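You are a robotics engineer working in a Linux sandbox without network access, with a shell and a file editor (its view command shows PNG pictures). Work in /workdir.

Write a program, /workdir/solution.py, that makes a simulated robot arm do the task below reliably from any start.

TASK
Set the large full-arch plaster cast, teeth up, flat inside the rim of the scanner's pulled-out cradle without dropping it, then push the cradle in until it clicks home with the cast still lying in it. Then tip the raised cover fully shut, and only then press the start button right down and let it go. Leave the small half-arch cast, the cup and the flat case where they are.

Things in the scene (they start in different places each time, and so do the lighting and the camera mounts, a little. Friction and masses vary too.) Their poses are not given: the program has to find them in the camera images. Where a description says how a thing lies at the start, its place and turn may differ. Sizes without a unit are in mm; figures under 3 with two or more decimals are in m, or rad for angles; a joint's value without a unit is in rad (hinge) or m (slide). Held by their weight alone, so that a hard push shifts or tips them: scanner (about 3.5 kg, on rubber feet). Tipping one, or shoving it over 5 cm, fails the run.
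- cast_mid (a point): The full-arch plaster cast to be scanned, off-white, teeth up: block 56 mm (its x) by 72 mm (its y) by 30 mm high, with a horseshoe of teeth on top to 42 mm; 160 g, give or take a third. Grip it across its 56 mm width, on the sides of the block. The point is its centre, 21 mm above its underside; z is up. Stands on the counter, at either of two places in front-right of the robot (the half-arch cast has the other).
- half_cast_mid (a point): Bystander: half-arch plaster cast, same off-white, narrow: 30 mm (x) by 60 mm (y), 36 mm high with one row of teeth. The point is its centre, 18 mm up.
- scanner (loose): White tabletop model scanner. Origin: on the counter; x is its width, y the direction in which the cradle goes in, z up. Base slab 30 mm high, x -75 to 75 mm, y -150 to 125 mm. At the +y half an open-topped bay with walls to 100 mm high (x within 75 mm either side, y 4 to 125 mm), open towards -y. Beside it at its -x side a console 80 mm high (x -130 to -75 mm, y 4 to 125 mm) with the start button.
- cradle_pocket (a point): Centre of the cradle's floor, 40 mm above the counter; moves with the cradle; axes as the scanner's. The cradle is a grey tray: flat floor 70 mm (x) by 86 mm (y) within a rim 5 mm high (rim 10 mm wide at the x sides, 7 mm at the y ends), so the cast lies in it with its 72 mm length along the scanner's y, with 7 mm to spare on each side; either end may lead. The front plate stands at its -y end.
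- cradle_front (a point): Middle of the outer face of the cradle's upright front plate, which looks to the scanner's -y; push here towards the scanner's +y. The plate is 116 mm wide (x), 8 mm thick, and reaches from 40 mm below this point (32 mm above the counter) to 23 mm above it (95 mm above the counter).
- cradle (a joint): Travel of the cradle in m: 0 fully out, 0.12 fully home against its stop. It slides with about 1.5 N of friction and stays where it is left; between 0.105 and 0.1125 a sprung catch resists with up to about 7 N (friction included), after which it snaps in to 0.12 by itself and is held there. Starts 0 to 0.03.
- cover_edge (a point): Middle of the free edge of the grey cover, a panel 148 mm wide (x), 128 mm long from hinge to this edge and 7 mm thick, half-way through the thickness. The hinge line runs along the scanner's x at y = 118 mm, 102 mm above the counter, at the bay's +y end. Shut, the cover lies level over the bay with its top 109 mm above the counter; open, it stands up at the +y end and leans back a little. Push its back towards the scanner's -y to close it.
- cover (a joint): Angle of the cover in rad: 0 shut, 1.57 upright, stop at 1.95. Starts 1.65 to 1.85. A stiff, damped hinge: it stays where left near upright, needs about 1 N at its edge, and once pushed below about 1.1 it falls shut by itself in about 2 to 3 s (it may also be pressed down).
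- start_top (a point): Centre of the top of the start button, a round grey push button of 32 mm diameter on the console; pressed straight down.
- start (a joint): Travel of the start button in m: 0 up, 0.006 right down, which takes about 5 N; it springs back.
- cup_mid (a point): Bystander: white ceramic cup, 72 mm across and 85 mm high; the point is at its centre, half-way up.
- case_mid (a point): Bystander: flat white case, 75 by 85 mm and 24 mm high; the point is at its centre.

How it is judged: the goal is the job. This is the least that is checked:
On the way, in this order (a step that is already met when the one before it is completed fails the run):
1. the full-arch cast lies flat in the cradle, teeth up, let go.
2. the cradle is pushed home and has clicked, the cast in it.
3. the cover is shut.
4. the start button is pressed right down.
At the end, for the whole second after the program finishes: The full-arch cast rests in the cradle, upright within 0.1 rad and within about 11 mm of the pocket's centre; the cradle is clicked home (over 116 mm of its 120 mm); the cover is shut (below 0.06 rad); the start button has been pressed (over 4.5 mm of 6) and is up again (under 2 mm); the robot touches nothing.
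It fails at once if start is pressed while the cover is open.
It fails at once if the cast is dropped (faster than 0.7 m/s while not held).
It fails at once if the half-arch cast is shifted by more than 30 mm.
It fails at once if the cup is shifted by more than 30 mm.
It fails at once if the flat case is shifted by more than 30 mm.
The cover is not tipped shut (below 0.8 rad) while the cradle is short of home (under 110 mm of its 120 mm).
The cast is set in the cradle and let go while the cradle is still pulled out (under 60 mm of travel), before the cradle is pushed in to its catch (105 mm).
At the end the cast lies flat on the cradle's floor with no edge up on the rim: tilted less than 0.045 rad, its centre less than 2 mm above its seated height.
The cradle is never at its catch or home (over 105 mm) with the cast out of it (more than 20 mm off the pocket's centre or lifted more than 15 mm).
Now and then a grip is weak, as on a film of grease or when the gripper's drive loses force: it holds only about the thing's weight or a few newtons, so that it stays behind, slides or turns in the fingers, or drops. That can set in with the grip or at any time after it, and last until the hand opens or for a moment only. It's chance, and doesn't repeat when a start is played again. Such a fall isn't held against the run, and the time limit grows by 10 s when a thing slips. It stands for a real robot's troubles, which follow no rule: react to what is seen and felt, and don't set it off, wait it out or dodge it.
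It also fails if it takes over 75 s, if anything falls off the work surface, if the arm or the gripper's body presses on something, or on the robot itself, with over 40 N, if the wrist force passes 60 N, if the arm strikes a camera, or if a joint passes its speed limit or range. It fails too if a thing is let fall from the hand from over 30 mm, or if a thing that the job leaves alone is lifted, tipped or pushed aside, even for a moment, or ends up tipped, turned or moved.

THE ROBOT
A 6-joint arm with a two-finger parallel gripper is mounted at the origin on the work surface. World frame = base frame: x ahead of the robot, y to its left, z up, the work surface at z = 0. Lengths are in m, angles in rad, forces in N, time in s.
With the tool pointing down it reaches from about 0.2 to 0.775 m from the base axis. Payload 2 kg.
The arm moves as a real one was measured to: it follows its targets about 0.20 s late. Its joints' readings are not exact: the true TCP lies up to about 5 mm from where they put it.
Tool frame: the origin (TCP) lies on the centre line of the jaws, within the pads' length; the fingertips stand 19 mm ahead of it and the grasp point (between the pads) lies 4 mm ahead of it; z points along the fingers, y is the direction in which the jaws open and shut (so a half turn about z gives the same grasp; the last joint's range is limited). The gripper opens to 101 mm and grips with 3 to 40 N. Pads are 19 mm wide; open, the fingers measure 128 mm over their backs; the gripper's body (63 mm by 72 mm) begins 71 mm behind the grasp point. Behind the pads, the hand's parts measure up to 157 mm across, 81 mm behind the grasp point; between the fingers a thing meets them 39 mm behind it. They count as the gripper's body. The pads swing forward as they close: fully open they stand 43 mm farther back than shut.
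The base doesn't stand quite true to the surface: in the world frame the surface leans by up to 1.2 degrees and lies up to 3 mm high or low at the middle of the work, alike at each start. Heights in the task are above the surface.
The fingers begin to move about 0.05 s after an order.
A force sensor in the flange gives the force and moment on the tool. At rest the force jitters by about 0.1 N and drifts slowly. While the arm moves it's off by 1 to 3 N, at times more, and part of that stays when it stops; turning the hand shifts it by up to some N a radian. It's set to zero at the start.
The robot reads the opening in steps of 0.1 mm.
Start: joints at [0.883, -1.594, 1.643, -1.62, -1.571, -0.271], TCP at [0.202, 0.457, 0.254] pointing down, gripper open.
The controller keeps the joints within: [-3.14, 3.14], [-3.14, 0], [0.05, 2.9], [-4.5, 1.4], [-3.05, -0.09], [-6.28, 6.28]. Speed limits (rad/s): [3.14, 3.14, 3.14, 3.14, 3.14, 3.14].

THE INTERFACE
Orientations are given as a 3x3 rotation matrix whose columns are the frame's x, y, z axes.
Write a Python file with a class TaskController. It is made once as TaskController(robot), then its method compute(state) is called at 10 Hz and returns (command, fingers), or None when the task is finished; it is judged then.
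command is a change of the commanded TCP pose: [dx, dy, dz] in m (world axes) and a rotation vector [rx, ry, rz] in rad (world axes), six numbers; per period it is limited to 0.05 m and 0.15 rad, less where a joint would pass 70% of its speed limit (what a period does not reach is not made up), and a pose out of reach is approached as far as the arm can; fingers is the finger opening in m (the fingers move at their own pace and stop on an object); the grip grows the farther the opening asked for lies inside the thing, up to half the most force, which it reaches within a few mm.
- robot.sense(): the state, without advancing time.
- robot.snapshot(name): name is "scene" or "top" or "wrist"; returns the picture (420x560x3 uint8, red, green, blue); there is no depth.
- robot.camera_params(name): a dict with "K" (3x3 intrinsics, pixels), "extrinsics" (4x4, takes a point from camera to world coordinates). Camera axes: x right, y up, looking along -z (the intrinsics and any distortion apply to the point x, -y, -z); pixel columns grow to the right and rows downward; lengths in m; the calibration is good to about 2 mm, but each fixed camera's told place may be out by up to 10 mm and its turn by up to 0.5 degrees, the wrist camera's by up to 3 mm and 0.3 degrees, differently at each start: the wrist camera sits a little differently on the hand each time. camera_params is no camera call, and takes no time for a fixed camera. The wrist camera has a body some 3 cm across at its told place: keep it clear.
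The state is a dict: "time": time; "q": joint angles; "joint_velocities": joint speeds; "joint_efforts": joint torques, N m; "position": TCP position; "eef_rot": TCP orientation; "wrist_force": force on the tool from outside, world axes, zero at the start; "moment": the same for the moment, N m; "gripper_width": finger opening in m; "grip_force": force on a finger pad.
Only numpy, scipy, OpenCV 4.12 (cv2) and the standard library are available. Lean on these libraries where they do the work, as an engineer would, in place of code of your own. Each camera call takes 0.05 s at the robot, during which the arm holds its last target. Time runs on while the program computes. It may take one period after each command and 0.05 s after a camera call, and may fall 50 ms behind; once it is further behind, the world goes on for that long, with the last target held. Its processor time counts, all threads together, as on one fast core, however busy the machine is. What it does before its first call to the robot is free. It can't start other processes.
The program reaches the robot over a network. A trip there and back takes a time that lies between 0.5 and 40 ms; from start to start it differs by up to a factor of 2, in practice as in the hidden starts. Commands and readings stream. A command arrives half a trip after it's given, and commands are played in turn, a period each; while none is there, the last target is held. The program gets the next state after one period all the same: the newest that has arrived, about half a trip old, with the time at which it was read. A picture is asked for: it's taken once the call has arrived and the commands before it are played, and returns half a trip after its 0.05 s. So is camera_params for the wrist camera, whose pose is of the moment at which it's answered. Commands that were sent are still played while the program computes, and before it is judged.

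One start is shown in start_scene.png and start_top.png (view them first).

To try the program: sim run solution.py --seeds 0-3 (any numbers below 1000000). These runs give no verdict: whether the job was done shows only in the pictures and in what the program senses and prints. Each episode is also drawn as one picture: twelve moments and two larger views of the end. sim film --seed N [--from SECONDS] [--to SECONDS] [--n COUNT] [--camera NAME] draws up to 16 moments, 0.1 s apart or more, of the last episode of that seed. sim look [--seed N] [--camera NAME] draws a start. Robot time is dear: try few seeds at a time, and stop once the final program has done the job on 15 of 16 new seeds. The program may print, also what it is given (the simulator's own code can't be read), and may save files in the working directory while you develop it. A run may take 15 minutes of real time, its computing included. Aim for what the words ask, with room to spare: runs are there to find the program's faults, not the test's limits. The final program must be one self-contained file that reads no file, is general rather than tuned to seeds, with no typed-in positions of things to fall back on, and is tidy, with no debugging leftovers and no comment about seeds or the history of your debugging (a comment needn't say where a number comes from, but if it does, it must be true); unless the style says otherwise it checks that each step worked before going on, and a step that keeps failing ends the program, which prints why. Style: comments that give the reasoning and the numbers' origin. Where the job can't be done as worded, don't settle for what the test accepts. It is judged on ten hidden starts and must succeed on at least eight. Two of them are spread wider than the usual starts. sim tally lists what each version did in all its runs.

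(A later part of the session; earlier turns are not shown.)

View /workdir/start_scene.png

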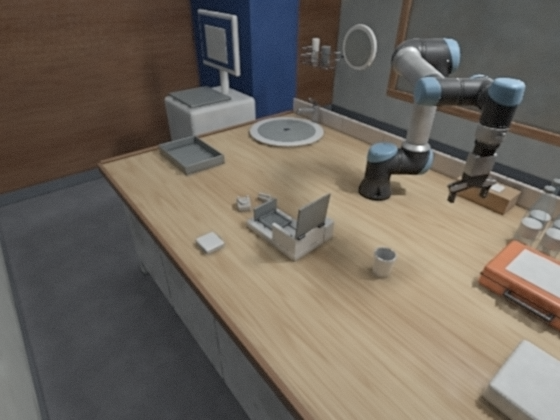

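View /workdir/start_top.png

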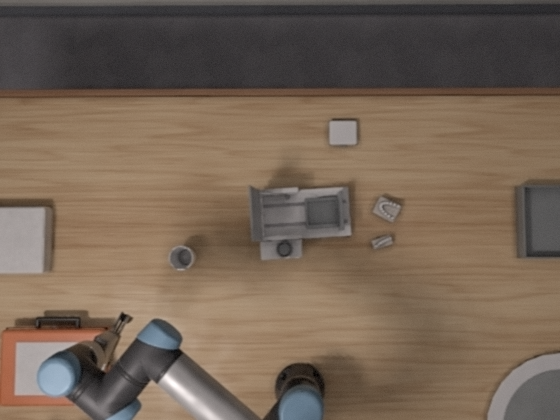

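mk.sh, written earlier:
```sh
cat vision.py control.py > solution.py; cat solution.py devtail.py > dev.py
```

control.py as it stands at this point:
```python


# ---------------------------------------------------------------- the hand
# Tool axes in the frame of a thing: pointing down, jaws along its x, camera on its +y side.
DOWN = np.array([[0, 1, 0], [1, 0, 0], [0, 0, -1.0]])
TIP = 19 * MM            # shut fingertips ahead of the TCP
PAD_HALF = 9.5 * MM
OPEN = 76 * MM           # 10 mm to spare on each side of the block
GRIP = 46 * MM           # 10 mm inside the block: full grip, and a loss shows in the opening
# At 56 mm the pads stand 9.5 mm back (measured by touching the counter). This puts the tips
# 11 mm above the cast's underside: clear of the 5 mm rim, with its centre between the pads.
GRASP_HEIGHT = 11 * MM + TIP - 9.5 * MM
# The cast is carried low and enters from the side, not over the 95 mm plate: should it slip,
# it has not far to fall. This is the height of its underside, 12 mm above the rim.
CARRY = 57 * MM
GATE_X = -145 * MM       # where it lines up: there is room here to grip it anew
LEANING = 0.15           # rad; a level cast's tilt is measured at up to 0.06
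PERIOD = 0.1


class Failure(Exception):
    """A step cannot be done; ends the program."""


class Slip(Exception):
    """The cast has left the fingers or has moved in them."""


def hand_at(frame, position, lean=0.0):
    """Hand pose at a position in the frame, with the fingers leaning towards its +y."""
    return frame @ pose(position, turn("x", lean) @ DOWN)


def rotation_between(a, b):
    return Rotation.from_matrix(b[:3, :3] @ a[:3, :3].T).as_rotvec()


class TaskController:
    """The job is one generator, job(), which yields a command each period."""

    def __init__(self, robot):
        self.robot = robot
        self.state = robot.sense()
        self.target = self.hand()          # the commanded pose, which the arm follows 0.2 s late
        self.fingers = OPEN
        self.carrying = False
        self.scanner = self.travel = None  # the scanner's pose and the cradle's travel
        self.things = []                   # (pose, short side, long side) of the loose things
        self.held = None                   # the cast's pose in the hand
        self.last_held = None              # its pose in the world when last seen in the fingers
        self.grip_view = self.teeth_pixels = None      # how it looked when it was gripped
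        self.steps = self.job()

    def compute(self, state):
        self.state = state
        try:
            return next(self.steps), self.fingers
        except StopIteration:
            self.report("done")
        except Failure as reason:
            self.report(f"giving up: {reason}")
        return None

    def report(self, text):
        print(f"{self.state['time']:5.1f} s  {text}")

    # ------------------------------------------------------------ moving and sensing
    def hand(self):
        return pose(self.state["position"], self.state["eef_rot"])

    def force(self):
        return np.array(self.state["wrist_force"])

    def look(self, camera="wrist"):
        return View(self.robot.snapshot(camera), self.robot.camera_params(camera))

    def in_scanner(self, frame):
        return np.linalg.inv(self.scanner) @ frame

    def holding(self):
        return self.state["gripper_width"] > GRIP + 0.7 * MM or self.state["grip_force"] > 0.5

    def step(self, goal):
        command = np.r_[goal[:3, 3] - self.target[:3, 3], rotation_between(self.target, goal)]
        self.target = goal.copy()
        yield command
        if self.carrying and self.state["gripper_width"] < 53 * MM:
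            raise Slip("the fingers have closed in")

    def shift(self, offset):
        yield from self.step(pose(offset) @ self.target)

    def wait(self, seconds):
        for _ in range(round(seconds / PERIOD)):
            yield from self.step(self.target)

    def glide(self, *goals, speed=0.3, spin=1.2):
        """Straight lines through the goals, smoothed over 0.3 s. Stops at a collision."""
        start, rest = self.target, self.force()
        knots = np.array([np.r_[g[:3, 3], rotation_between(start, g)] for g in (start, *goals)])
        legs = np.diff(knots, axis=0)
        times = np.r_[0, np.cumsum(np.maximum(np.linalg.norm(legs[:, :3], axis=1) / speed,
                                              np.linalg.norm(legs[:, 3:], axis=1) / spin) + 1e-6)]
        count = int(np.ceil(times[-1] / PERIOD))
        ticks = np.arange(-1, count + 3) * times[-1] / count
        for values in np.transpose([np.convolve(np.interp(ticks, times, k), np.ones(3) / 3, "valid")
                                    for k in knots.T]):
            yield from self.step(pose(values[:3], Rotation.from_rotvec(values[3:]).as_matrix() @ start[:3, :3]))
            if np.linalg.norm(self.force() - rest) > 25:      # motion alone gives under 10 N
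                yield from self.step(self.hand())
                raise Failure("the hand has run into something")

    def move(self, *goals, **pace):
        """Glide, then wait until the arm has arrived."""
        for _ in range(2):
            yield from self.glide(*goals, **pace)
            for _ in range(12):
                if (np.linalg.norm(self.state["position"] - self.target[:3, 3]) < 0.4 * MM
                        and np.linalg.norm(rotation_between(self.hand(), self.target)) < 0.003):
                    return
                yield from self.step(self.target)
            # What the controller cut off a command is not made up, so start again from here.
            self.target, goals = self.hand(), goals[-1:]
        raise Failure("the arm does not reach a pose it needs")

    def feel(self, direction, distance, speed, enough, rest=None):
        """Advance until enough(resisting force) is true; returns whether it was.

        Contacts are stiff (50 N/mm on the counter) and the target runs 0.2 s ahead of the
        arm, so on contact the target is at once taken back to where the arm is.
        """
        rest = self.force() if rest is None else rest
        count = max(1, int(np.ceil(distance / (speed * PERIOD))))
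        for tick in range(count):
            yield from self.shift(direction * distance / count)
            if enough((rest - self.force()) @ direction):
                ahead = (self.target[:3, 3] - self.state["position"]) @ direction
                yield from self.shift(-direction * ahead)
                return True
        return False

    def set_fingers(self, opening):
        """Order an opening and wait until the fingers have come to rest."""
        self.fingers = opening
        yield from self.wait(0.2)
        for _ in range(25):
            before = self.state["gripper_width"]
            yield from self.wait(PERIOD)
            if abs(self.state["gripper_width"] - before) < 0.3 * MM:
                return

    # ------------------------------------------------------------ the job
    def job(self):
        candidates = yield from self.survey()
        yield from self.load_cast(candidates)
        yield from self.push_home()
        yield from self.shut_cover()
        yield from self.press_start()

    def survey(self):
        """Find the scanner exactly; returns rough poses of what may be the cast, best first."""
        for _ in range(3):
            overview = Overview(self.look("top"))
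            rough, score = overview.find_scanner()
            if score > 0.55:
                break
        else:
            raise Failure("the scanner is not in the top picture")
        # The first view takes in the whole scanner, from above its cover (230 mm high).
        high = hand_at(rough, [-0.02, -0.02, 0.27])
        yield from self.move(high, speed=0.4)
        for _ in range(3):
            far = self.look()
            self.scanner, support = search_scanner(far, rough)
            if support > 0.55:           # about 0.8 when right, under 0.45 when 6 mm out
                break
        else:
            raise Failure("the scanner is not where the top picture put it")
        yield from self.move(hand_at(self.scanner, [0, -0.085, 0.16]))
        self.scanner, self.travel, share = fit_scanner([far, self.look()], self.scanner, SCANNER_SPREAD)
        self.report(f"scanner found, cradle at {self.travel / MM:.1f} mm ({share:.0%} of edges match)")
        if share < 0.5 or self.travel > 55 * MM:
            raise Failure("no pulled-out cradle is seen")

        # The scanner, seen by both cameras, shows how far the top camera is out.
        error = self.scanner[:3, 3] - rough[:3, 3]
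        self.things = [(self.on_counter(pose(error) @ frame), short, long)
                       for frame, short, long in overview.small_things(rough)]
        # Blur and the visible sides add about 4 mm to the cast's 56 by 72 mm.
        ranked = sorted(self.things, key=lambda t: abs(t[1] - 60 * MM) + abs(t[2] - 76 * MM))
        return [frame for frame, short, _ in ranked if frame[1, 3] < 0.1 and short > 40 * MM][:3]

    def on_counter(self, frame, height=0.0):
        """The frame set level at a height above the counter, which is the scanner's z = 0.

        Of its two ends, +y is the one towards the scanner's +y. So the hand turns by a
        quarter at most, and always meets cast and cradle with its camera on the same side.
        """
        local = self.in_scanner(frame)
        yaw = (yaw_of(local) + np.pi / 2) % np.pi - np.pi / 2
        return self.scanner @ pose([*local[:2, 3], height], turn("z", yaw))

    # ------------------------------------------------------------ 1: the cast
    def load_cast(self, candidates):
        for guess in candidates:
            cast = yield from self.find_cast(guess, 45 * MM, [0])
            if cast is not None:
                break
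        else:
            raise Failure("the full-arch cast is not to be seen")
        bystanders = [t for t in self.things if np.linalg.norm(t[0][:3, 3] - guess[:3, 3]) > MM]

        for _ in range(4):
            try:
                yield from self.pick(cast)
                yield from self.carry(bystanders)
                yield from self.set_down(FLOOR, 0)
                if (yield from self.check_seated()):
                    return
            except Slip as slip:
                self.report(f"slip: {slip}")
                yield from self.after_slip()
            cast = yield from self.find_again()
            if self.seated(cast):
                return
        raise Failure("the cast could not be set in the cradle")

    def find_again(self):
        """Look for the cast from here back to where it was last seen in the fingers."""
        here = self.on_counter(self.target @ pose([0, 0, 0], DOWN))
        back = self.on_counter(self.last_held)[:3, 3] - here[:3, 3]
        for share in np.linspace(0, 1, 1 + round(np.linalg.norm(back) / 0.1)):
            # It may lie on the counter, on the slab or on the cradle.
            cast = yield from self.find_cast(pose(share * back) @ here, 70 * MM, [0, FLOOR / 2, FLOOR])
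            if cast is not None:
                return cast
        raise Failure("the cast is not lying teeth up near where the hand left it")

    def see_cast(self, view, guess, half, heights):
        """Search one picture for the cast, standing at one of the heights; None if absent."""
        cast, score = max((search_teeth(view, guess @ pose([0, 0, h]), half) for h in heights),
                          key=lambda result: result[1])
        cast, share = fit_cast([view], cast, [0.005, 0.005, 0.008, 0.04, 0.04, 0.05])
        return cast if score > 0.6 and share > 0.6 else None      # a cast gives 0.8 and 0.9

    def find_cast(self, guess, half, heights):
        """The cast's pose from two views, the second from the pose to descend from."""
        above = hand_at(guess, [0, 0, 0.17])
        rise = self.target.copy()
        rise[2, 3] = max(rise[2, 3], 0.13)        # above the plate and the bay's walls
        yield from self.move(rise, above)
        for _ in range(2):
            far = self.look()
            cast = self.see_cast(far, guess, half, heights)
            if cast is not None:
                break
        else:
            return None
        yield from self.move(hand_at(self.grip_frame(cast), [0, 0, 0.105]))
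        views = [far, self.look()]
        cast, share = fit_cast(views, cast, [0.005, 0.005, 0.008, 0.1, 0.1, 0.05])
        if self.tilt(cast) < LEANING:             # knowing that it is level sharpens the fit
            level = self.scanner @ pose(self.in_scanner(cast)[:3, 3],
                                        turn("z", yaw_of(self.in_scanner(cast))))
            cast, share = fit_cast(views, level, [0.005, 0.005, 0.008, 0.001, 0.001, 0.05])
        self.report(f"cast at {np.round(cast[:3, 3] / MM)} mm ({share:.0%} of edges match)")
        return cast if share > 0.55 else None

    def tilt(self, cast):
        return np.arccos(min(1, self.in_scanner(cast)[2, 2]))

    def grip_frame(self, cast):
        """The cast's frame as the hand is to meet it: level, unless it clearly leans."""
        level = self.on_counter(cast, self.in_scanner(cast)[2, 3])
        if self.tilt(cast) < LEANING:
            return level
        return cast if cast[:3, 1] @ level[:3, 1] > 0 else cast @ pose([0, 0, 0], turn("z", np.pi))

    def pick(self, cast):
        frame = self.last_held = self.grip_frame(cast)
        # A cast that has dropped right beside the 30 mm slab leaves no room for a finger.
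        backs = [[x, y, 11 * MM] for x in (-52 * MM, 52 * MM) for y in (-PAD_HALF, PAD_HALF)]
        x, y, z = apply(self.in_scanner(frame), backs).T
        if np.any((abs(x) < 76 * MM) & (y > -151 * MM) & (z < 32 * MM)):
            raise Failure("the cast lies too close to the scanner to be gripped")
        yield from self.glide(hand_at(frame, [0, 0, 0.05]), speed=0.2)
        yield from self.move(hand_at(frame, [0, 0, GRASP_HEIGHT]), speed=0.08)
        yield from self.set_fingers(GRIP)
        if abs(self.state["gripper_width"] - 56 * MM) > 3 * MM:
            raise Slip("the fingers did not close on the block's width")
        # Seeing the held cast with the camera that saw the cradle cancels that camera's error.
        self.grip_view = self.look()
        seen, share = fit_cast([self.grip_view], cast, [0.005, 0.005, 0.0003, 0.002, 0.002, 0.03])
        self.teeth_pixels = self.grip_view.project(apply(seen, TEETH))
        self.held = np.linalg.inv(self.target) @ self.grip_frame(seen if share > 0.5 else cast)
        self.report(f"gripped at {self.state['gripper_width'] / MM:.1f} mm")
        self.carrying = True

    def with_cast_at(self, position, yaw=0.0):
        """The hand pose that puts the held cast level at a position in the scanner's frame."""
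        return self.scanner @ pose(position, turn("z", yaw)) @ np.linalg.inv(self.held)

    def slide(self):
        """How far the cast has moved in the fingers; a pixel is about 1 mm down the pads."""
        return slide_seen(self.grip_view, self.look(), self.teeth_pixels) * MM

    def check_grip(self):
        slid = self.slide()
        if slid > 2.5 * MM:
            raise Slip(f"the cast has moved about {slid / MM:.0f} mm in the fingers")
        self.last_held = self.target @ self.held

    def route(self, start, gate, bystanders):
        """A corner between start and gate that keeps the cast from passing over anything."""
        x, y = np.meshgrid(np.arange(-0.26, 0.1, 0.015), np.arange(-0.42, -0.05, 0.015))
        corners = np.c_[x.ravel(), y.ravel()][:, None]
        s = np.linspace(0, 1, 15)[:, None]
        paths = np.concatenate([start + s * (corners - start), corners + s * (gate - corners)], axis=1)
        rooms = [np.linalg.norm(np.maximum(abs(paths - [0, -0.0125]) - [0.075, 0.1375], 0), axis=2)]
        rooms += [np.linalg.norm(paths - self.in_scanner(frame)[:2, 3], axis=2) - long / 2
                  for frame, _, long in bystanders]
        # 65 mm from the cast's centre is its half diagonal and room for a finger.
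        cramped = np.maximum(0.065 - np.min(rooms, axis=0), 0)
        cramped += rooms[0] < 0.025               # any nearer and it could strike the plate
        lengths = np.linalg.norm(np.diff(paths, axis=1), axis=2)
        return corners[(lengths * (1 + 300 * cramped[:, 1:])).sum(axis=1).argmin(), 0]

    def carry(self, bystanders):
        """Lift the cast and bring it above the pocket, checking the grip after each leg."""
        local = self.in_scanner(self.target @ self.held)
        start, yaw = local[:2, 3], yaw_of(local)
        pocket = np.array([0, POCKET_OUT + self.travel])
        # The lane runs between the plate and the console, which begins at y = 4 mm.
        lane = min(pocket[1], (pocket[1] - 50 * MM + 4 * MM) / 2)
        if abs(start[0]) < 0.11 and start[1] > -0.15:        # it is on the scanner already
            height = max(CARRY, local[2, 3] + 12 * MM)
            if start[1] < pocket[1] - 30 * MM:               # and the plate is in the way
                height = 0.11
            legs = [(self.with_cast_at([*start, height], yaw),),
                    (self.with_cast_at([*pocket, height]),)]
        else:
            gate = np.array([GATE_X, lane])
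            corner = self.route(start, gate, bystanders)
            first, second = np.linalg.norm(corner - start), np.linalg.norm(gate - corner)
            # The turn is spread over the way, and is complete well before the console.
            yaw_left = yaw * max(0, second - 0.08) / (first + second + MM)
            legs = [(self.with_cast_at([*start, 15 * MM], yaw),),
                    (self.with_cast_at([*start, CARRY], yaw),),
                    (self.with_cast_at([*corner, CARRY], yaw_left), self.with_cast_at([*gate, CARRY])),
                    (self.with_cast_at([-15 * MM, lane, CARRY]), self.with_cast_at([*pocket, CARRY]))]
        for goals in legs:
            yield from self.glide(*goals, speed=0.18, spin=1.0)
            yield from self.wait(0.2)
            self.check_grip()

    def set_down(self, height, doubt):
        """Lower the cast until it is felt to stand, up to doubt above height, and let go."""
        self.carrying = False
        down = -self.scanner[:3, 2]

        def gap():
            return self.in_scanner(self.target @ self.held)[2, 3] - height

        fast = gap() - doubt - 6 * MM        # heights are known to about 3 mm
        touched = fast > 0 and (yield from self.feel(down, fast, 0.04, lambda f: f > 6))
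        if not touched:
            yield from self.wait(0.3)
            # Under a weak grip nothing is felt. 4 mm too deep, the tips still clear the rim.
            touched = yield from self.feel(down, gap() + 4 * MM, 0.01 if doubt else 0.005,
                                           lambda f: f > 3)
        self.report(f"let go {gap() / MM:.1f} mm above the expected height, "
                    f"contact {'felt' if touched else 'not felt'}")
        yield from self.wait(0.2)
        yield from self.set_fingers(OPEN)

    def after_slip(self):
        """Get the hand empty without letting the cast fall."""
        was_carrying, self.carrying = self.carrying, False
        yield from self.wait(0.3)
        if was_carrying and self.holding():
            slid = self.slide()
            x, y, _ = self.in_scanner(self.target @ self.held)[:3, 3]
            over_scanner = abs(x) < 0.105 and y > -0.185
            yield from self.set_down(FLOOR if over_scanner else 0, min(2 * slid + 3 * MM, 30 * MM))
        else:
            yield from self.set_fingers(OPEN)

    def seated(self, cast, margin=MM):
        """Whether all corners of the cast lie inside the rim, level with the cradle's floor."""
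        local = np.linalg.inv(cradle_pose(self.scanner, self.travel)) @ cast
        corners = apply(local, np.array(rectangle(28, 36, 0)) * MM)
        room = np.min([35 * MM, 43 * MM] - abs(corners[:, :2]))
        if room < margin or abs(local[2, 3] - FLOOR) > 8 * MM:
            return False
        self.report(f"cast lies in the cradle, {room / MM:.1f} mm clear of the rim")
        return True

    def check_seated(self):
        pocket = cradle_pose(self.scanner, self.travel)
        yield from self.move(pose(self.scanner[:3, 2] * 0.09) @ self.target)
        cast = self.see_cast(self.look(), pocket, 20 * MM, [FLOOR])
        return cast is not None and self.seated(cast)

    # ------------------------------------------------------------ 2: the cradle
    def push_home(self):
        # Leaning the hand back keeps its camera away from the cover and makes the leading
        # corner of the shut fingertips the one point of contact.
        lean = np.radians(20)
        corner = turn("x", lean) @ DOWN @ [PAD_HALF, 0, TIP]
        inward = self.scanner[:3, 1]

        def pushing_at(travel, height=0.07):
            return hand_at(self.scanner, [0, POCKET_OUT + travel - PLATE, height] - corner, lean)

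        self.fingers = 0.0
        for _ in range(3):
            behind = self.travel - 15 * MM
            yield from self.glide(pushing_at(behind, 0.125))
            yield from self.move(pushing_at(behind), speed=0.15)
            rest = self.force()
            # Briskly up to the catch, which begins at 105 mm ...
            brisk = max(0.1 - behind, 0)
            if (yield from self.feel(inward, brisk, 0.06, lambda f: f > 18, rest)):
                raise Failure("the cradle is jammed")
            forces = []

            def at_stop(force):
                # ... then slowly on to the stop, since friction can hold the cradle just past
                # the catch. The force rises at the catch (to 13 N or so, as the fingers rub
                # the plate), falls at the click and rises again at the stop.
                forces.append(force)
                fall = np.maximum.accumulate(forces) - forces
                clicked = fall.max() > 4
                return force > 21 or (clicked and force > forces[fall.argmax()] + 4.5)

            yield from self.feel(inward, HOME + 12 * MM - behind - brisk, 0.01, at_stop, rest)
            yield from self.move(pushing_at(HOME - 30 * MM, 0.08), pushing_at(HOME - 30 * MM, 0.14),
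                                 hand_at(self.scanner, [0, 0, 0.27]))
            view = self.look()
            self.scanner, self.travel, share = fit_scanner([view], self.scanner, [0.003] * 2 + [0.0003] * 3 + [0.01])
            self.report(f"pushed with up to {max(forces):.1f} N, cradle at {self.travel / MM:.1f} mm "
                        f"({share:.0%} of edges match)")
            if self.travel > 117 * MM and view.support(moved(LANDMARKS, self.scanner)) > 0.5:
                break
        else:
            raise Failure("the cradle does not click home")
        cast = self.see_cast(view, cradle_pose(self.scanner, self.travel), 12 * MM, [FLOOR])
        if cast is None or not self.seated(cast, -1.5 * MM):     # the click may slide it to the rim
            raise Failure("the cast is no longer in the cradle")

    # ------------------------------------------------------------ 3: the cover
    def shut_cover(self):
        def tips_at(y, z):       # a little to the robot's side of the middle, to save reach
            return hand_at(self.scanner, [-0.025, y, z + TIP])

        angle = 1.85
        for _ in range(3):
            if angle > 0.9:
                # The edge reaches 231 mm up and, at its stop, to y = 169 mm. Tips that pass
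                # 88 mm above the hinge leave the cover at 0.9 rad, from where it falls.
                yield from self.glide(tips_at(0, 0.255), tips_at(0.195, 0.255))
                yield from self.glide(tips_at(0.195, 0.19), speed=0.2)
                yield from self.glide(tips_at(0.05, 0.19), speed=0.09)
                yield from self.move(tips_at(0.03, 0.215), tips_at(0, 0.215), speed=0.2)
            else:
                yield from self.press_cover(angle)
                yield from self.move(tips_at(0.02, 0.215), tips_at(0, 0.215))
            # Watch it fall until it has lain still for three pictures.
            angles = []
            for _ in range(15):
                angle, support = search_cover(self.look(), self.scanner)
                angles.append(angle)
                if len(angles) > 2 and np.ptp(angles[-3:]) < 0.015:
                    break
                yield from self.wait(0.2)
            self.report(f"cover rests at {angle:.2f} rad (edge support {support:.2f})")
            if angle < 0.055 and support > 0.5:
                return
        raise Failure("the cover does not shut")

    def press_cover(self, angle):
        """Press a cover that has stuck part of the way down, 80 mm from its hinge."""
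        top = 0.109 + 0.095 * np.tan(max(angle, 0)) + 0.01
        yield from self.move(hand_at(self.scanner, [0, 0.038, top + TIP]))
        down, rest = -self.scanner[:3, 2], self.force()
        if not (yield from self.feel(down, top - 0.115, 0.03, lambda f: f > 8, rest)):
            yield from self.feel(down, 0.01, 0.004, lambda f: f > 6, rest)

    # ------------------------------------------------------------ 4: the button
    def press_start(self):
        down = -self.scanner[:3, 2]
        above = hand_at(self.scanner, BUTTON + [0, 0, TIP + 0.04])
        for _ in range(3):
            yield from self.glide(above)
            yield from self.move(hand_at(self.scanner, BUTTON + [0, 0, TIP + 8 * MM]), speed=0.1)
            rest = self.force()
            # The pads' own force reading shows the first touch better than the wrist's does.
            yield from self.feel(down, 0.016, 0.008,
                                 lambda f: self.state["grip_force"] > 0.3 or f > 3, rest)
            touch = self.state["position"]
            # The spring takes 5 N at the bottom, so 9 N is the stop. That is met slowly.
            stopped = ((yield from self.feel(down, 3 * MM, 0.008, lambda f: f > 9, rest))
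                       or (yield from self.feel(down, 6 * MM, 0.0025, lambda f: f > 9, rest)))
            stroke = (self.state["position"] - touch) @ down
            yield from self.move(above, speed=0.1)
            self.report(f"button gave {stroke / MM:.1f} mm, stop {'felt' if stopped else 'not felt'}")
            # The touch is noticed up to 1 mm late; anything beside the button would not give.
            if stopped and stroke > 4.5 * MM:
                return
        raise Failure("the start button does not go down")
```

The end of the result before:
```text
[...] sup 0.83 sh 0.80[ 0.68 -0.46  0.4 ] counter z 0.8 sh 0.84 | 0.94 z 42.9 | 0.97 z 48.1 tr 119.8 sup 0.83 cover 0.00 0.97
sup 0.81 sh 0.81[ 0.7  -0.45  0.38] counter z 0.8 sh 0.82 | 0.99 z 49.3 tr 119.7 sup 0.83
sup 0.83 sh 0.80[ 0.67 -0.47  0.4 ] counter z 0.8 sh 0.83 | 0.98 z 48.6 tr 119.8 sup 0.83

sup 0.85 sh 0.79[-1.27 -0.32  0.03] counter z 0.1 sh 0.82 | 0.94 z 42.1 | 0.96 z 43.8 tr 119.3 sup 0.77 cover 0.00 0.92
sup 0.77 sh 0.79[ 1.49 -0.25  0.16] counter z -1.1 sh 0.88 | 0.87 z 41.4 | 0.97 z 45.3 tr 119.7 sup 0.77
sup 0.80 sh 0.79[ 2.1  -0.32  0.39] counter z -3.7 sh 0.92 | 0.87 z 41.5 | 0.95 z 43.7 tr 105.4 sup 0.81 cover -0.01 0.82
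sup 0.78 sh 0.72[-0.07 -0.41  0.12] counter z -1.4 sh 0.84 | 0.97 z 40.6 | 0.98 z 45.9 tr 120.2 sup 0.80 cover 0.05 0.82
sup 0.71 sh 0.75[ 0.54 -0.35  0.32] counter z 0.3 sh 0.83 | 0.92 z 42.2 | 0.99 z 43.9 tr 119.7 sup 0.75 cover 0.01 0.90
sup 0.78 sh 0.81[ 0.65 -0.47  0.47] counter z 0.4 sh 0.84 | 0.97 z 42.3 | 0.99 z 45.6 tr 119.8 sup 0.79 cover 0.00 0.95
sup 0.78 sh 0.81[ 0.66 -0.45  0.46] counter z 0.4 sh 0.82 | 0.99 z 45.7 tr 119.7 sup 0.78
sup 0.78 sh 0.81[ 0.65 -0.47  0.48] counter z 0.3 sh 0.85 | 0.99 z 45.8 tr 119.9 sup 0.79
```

```bash
cd /workdir; python3 - <<'E'
s=open('control.py').read()
s=s.replace("if room < margin or abs(local[2, 3] - FLOOR) > 8 * MM:","if room < margin:")
s=s.replace("Whether all corners of the cast lie inside the rim, level with the cradle's floor.","Whether all corners of the cast are inside the rim, so that it lies on the floor.")
s=s.replace("# Blur and the visible sides add about 4 mm to the cast's 56 by 72 mm.","# Blur and the visible sides add about 2 mm to the cast's 56 by 72 mm.").replace("abs(t[1] - 60 * MM) + abs(t[2] - 76 * MM)","abs(t[1] - 58 * MM) + abs(t[2] - 74 * MM)")
s=s.replace('''                yield from self.press_cover(angle)
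                yield from self.move(tips_at(0.02, 0.215), tips_at(0, 0.215))
''','''                felt_shut = yield from self.press_cover(angle)
                yield from self.move(tips_at(0.02, 0.215), tips_at(0, 0.215))
                if felt_shut:
                    return
''')
a=s.index("    def press_cover");b=s.index("    # ------------------------------------------------------------ 4")
s=s[:a]+'''    def press_cover(self, angle):
        """Press the cover down 80 mm from its hinge; returns whether it stops at shut height."""
        top = 0.109 + 0.095 * np.tan(max(angle, 0)) + 0.01
        yield from self.move(hand_at(self.scanner, [0, 0.038, top + TIP]))
        down, rest = -self.scanner[:3, 2], self.force()
        stopped = ((yield from self.feel(down, top - 0.116, 0.02, lambda f: f > 6, rest))
                   or (yield from self.feel(down, 0.012, 0.004, lambda f: f > 6, rest)))
        height = self.in_scanner(self.hand())[2, 3] - TIP
        self.report(f"cover pressed down to {height / MM:.1f} mm")
        return stopped and height < 0.113

'''+s[b:]
open('control.py','w').write(s)
E
sh mk.sh; (cat dev.py slip_tail.py; echo "A,B,W=39,45,.062") > e3.py; (cat dev.py slip_tail.py; echo "A,B,W=41,47,.062
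_sc=search_cover
def search_cover(v,s): return 0.1,0.9") > e4.py; sim run e3.py --seeds 101 & sim run e4.py --seeds 101; wait
```

```text
seed 101: ran (18.62 s, 0.64 s of it while the program computed)
  peaks (forces smoothed over 0.04 s; joint_speed as a share of its limit): {'wrist_N': 5.01, 'joint_speed': 0.38}
  printed:
    d/r_18545_4019.pkl
      3.7 s  scanner found, cradle at 8.7 mm (81% of edges match)
      6.2 s  cast at [ 606. -142.    4.] mm (83% of edges match)
      8.2 s  gripped at 55.4 mm
       held [-0.7  0.4 21.7] [ 0.  0. -0.] cast in scanner [  48.7 -235.9    0.5] tilt 0.005 scanner [546.8  91.6   0.7] [-0.43  0.48  2.56]
     13.4 s  slip: the fingers have closed in
     16.9 s  giving up: the cast is not lying teeth up near where the hand left it
seed 101: ran (19.58 s, 0.8 s of it while the program computed)
  peaks (forces smoothed over 0.04 s; joint_speed as a share of its limit): {'wrist_N': 5.0, 'joint_speed': 0.38}
  printed:
    d/r_18545_4019.pkl
      3.7 s  scanner found, cradle at 8.6 mm (81% of edges match)
      6.3 s  cast at [ 606. -142.    4.] mm (84% of edges match)
      8.4 s  gripped at 55.4 mm
       held [-0.8  0.4 21.9] [-0.   0.  -0.1] cast in scanner [  48.7 -235.8    1. ] tilt 0.007 scanner [546.8  91.8   0.7] [-0.42  0.4   2.55]
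     13.4 s  slip: the fingers have closed in
     18.1 s  cast at [434.  21.   1.] mm (92% of edges match)
     18.1 s  giving up: the cast lies too close to the scanner to be gripped
seed 101 drawn, picture: /workdir/pics/film_16_101.png
1 run
seed 101 drawn, picture: /workdir/pics/film_17_101.png
1 run
```

```bash
cd /workdir; python3 -c "
import cv2,numpy as np
cv2.imwrite('m.png',np.vstack([cv2.imread(f'pics/film_{i}_101.png')[675:] for i in (16,17)]))"
```

View /workdir/m.png

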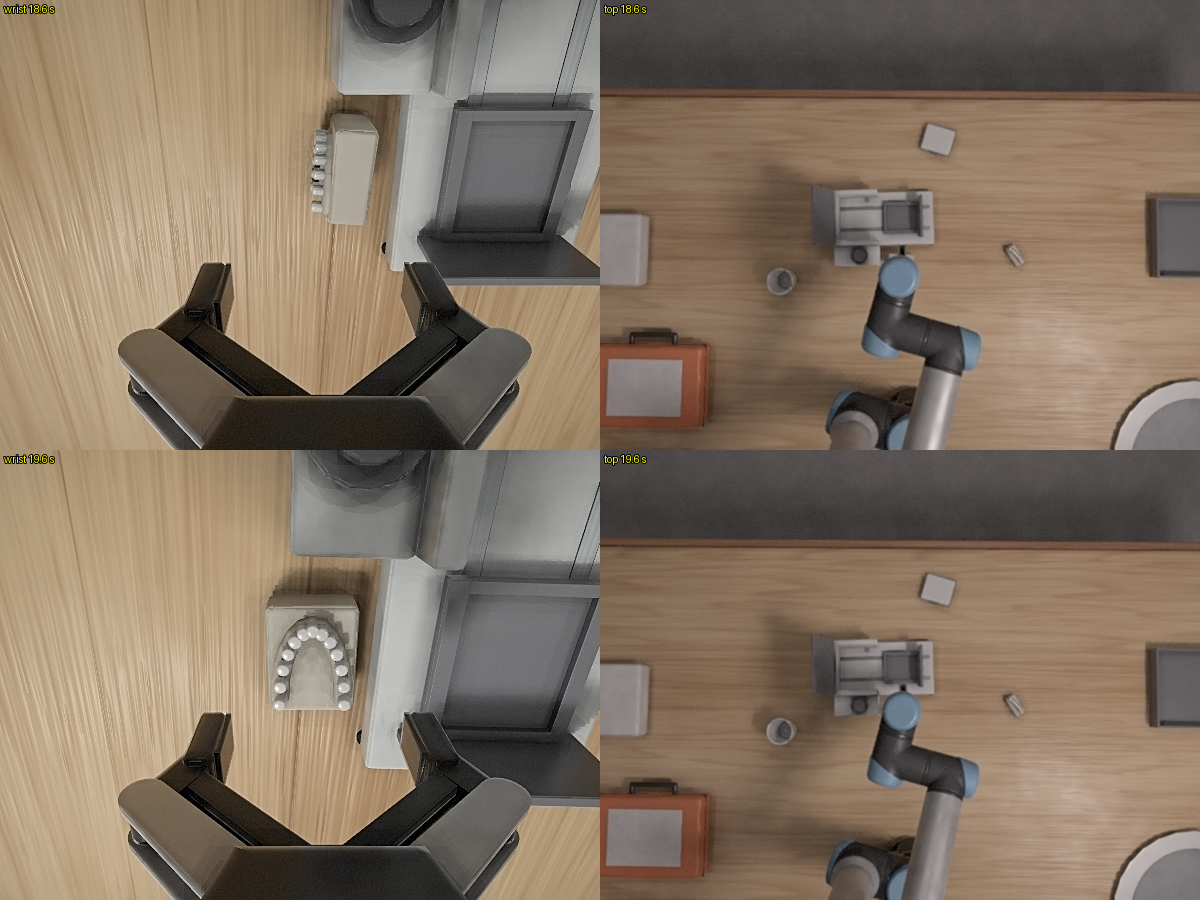

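```bash
cd /workdir; sim run dev.py --seeds 110-121 | grep -v "drawn\|printed"
```

```text
seed 110: ran (38.53 s, 0.42 s of it while the program computed)
  peaks (forces smoothed over 0.04 s; joint_speed as a share of its limit): {'wrist_N': 15.66, 'joint_speed': 0.36}
    d/r_18628_7168.pkl
      3.9 s  scanner found, cradle at 7.4 mm (78% of edges match)
      6.6 s  cast at [ 669. -244.    2.] mm (86% of edges match)
      8.6 s  gripped at 55.4 mm
       held [-0.7  0.3 20.4] [-0.   0.   0.2] cast in scanner [ 102.5 -264.6   -2.1] tilt 0.023 scanner [565.5  20.    0.6] [-0.39  0.61  0.26]
     16.0 s  let go 1.1 mm above the expected height, contact felt
     17.7 s  cast lies in the cradle, 5.4 mm clear of the rim
     25.2 s  pushed with up to 13.4 N, cradle at 120.9 mm (88% of edges match)
     25.2 s  cast lies in the cradle, 6.0 mm clear of the rim
     30.9 s  cover rests at 0.01 rad (edge support 0.85)
     37.2 s  button gave 5.6 mm, stop felt
     37.2 s  done
seed 111: ran (39.11 s, 0.42 s of it while the program computed)
  peaks (forces smoothed over 0.04 s; joint_speed as a share of its limit): {'wrist_N': 14.36, 'joint_speed': 0.36}
    d/r_18628_8377.pkl
      4.2 s  scanner found, cradle at 22.6 mm (79% of edges match)
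      7.5 s  cast at [ 358. -292.   -3.] mm (89% of edges match)
      9.5 s  gripped at 55.5 mm
       held [-0.3  1.  20.3] [-0.  -0.  -0.2] cast in scanner [-321.8 -254.1   -0.7] tilt 0.006 scanner [660.9 -15.3   0.7] [-0.55  0.02  4.18]
     16.7 s  let go 1.1 mm above the expected height, contact felt
     18.4 s  cast lies in the cradle, 5.3 mm clear of the rim
     25.6 s  pushed with up to 13.7 N, cradle at 119.8 mm (89% of edges match)
     25.6 s  cast lies in the cradle, 5.1 mm clear of the rim
     31.4 s  cover rests at 0.00 rad (edge support 0.90)
     37.8 s  button gave 5.6 mm, stop felt
     37.8 s  done
seed 112: ran (38.68 s, 0.39 s of it while the program computed)
  peaks (forces smoothed over 0.04 s; joint_speed as a share of its limit): {'wrist_N': 15.9, 'joint_speed': 0.31}
    d/r_18628_8371.pkl
      3.7 s  scanner found, cradle at 2.3 mm (78% of edges match)
      7.0 s  cast at [ 452. -300.    2.] mm (79% of edges match)
      9.0 s  gripped at 55.4 mm
       held [-0.7  1.2 20.6] [-0.   0.   1.1] cast in scanner [ -74.8 -453.1   -0.9] tilt 0.000 scanner [609.8 131.9   1.2] [  0.08   0.14 -10.68]
     16.0 s  let go 3.8 mm above the expected height, contact felt
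     17.7 s  cast lies in the cradle, 5.5 mm clear of the rim
     25.2 s  pushed with up to 13.5 N, cradle at 119.9 mm (79% of edges match)
     25.2 s  cast lies in the cradle, 5.2 mm clear of the rim
     30.9 s  cover rests at 0.01 rad (edge support 0.90)
     37.4 s  button gave 5.4 mm, stop felt
     37.4 s  done
seed 113: ran (37.46 s, 0.43 s of it while the program computed)
  peaks (forces smoothed over 0.04 s; joint_speed as a share of its limit): {'wrist_N': 14.43, 'joint_speed': 0.45}
    d/r_18628_5353.pkl
      4.1 s  scanner found, cradle at 13.4 mm (78% of edges match)
      6.7 s  cast at [ 633. -257.    1.] mm (88% of edges match)
      8.8 s  gripped at 55.4 mm
       held [-0.9  0.5 20.7] [-0.   0.   0.3] cast in scanner [   2.9 -238.7    0.4] tilt 0.003 scanner [ 6.191e+02 -1.860e+01 -6.000e-01] [-0.58  0.25  2.73]
     15.6 s  let go 2.2 mm above the expected height, contact felt
     17.3 s  cast lies in the cradle, 4.7 mm clear of the rim
     24.4 s  pushed with up to 14.0 N, cradle at 119.8 mm (88% of edges match)
     24.4 s  cast lies in the cradle, 5.8 mm clear of the rim
     30.1 s  cover rests at 0.01 rad (edge support 0.94)
     36.1 s  button gave 5.1 mm, stop felt
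     36.1 s  done
seed 114: ran (38.63 s, 0.39 s of it while the program computed)
  peaks (forces smoothed over 0.04 s; joint_speed as a share of its limit): {'wrist_N': 14.37, 'joint_speed': 0.39}
    d/r_18715_6437.pkl
      4.0 s  scanner found, cradle at 18.4 mm (75% of edges match)
      7.1 s  cast at [ 468. -421.   -2.] mm (86% of edges match)
      9.1 s  gripped at 55.5 mm
       held [-1.2  0.4 21.9] [ 0.  -0.  -0.2] cast in scanner [-124.6 -374.9   -0.9] tilt 0.001 scanner [560.1 -36.9  -2. ] [-0.29  0.21  4.95]
     16.5 s  let go 0.8 mm above the expected height, contact felt
     18.2 s  cast lies in the cradle, 5.3 mm clear of the rim
     25.7 s  pushed with up to 13.7 N, cradle at 120.2 mm (94% of edges match)
     25.7 s  cast lies in the cradle, 6.0 mm clear of the rim
     31.4 s  cover rests at -0.01 rad (edge support 0.85)
     37.3 s  button gave 4.9 mm, stop felt
     37.3 s  done
seed 115: ran (38.93 s, 0.42 s of it while the program computed)
  peaks (forces smoothed over 0.04 s; joint_speed as a share of its limit): {'wrist_N': 14.75, 'joint_speed': 0.39}
    d/r_18717_7255.pkl
      3.7 s  scanner found, cradle at -0.2 mm (80% of edges match)
      7.2 s  cast at [ 466. -392.   -3.] mm (86% of edges match)
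      9.3 s  gripped at 55.5 mm
       held [-1.8  0.2 22.1] [0. 0. 0.] cast in scanner [-133.6 -482.     1.6] tilt 0.001 scanner [535.6 103.3  -3.5] [-0.27 -0.04  7.51]
     16.8 s  let go 2.1 mm above the expected height, contact felt
     18.5 s  cast lies in the cradle, 3.0 mm clear of the rim
     26.1 s  pushed with up to 13.9 N, cradle at 119.6 mm (88% of edges match)
     26.1 s  cast lies in the cradle, 6.0 mm clear of the rim
     31.9 s  cover rests at 0.01 rad (edge support 0.89)
     37.6 s  button gave 4.9 mm, stop felt
     37.6 s  done
seed 116: ran (37.51 s, 0.39 s of it while the program computed)
  peaks (forces smoothed over 0.04 s; joint_speed as a share of its limit): {'wrist_N': 15.19, 'joint_speed': 0.38}
    d/r_18718_5473.pkl
      3.8 s  scanner found, cradle at 15.0 mm (78% of edges match)
      6.6 s  cast at [ 593. -201.   -1.] mm (88% of edges match)
      8.6 s  gripped at 55.5 mm
       held [-1.1 -1.2 20.9] [-0.   0.   0.1] cast in scanner [ -77.8 -304.4   -1. ] tilt 0.004 scanner [ 6.150e+02  1.123e+02 -5.000e-01] [-0.63  0.21 10.34]
     15.4 s  let go 1.3 mm above the expected height, contact felt
     17.1 s  cast lies in the cradle, 5.5 mm clear of the rim
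     24.2 s  pushed with up to 13.8 N, cradle at 119.8 mm (94% of edges match)
     24.2 s  cast lies in the cradle, 5.3 mm clear of the rim
     30.2 s  cover rests at 0.03 rad (edge support 0.85)
     36.2 s  button gave 5.2 mm, stop felt
     36.2 s  done
seed 117: ran (39.16 s, 0.46 s of it while the program computed)
  peaks (forces smoothed over 0.04 s; joint_speed as a share of its limit): {'wrist_N': 15.1, 'joint_speed': 0.34}
    d/r_18724_5.pkl
      4.2 s  scanner found, cradle at 15.4 mm (76% of edges match)
      7.3 s  cast at [ 592. -403.   -2.] mm (87% of edges match)
      9.4 s  gripped at 55.5 mm
       held [-1.2  0.5 21.4] [-0. -0. -0.] cast in scanner [ -51.9 -364.3   -0.6] tilt 0.015 scanner [663.6 -41.7  -2.1] [-0.29  0.17 -3.03]
     16.7 s  let go 1.2 mm above the expected height, contact felt
     18.4 s  cast lies in the cradle, 5.7 mm clear of the rim
     26.0 s  pushed with up to 15.5 N, cradle at 120.0 mm (87% of edges match)
     26.0 s  cast lies in the cradle, 5.7 mm clear of the rim
     31.8 s  cover rests at 0.00 rad (edge support 0.91)
     37.8 s  button gave 5.3 mm, stop felt
     37.8 s  done
seed 118: ran (39.94 s, 0.61 s of it while the program computed)
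  peaks (forces smoothed over 0.04 s; joint_speed as a share of its limit): {'wrist_N': 16.49, 'joint_speed': 0.34}
    d/r_18801_7683.pkl
      3.7 s  scanner found, cradle at 15.7 mm (78% of edges match)
      7.2 s  cast at [ 488. -312.   -2.] mm (88% of edges match)
      9.3 s  gripped at 55.5 mm
       held [-0.8 -0.7 21.4] [-0.  -0.   0.3] cast in scanner [ -18.9 -492.4   -3. ] tilt 0.006 scanner [ 5.619e+02  1.752e+02 -4.000e-01] [-0.44  0.28 -6.46]
     17.5 s  let go 0.9 mm above the expected height, contact felt
     19.2 s  cast lies in the cradle, 5.6 mm clear of the rim
     26.7 s  pushed with up to 15.1 N, cradle at 120.0 mm (91% of edges match)
     26.7 s  cast lies in the cradle, 6.1 mm clear of the rim
     32.5 s  cover rests at 0.00 rad (edge support 0.88)
     38.6 s  button gave 5.2 mm, stop felt
     38.6 s  done
seed 119: ran (39.0 s, 0.57 s of it while the program computed)
  peaks (forces smoothed over 0.04 s; joint_speed as a share of its limit): {'wrist_N': 16.58, 'joint_speed': 0.45}
    d/r_18802_6850.pkl
      3.6 s  scanner found, cradle at 22.2 mm (76% of edges match)
      6.8 s  cast at [ 574. -120.    3.] mm (89% of edges match)
      8.9 s  gripped at 55.4 mm
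       held [-0.4  0.9 20.8] [-0.  -0.   0.2] cast in scanner [  90.1 -278.8   -0.6] tilt 0.000 scanner [524.2 168.8   2.6] [-0.65  0.06 -8.08]
     16.4 s  let go 1.4 mm above the expected height, contact felt
     18.1 s  cast lies in the cradle, 5.9 mm clear of the rim
     25.6 s  pushed with up to 14.9 N, cradle at 119.6 mm (92% of edges match)
     25.6 s  cast lies in the cradle, 6.1 mm clear of the rim
     31.4 s  cover rests at 0.01 rad (edge support 0.93)
     37.7 s  button gave 5.1 mm, stop felt
     37.7 s  done
seed 120: ran (38.0 s, 0.61 s of it while the program computed)
  peaks (forces smoothed over 0.04 s; joint_speed as a share of its limit): {'wrist_N': 14.9, 'joint_speed': 0.38}
    d/r_18805_860.pkl
      3.7 s  scanner found, cradle at 16.9 mm (80% of edges match)
      6.7 s  cast at [ 416. -216.   -1.] mm (91% of edges match)
      8.7 s  gripped at 55.5 mm
       held [-2.6 -0.8 23.5] [ 0.  -0.  -0.4] cast in scanner [-118.  -363.3    2.3] tilt 0.033 scanner [509.9 154.3  -0.6] [-0.53 -0.21  3.69]
     15.9 s  let go 0.5 mm above the expected height, contact felt
     17.6 s  cast lies in the cradle, 5.4 mm clear of the rim
     24.9 s  pushed with up to 13.7 N, cradle at 119.7 mm (89% of edges match)
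     24.9 s  cast lies in the cradle, 5.1 mm clear of the rim
     30.7 s  cover rests at 0.01 rad (edge support 0.92)
     36.7 s  button gave 5.2 mm, stop felt
     36.7 s  done
seed 121: ran (39.04 s, 0.63 s of it while the program computed)
  peaks (forces smoothed over 0.04 s; joint_speed as a share of its limit): {'wrist_N': 14.9, 'joint_speed': 0.36}
    d/r_18807_4336.pkl
      3.9 s  scanner found, cradle at 17.8 mm (75% of edges match)
      6.9 s  cast at [ 512. -304.    1.] mm (86% of edges match)
      8.9 s  gripped at 55.4 mm
       held [-1.6  0.9 23.5] [ 0.   0.  -0.2] cast in scanner [ -54.8 -377.3   -1.4] tilt 0.001 scanner [552.7  74.8   0.9] [-0.26  0.26  2.14]
     16.7 s  let go -0.6 mm above the expected height, contact felt
     18.4 s  cast lies in the cradle, 4.8 mm clear of the rim
     25.7 s  pushed with up to 15.0 N, cradle at 119.8 mm (86% of edges match)
     25.7 s  cast lies in the cradle, 5.0 mm clear of the rim
     31.4 s  cover rests at 0.00 rad (edge support 0.88)
     37.7 s  button gave 5.5 mm, stop felt
     37.7 s  done
12 run
```

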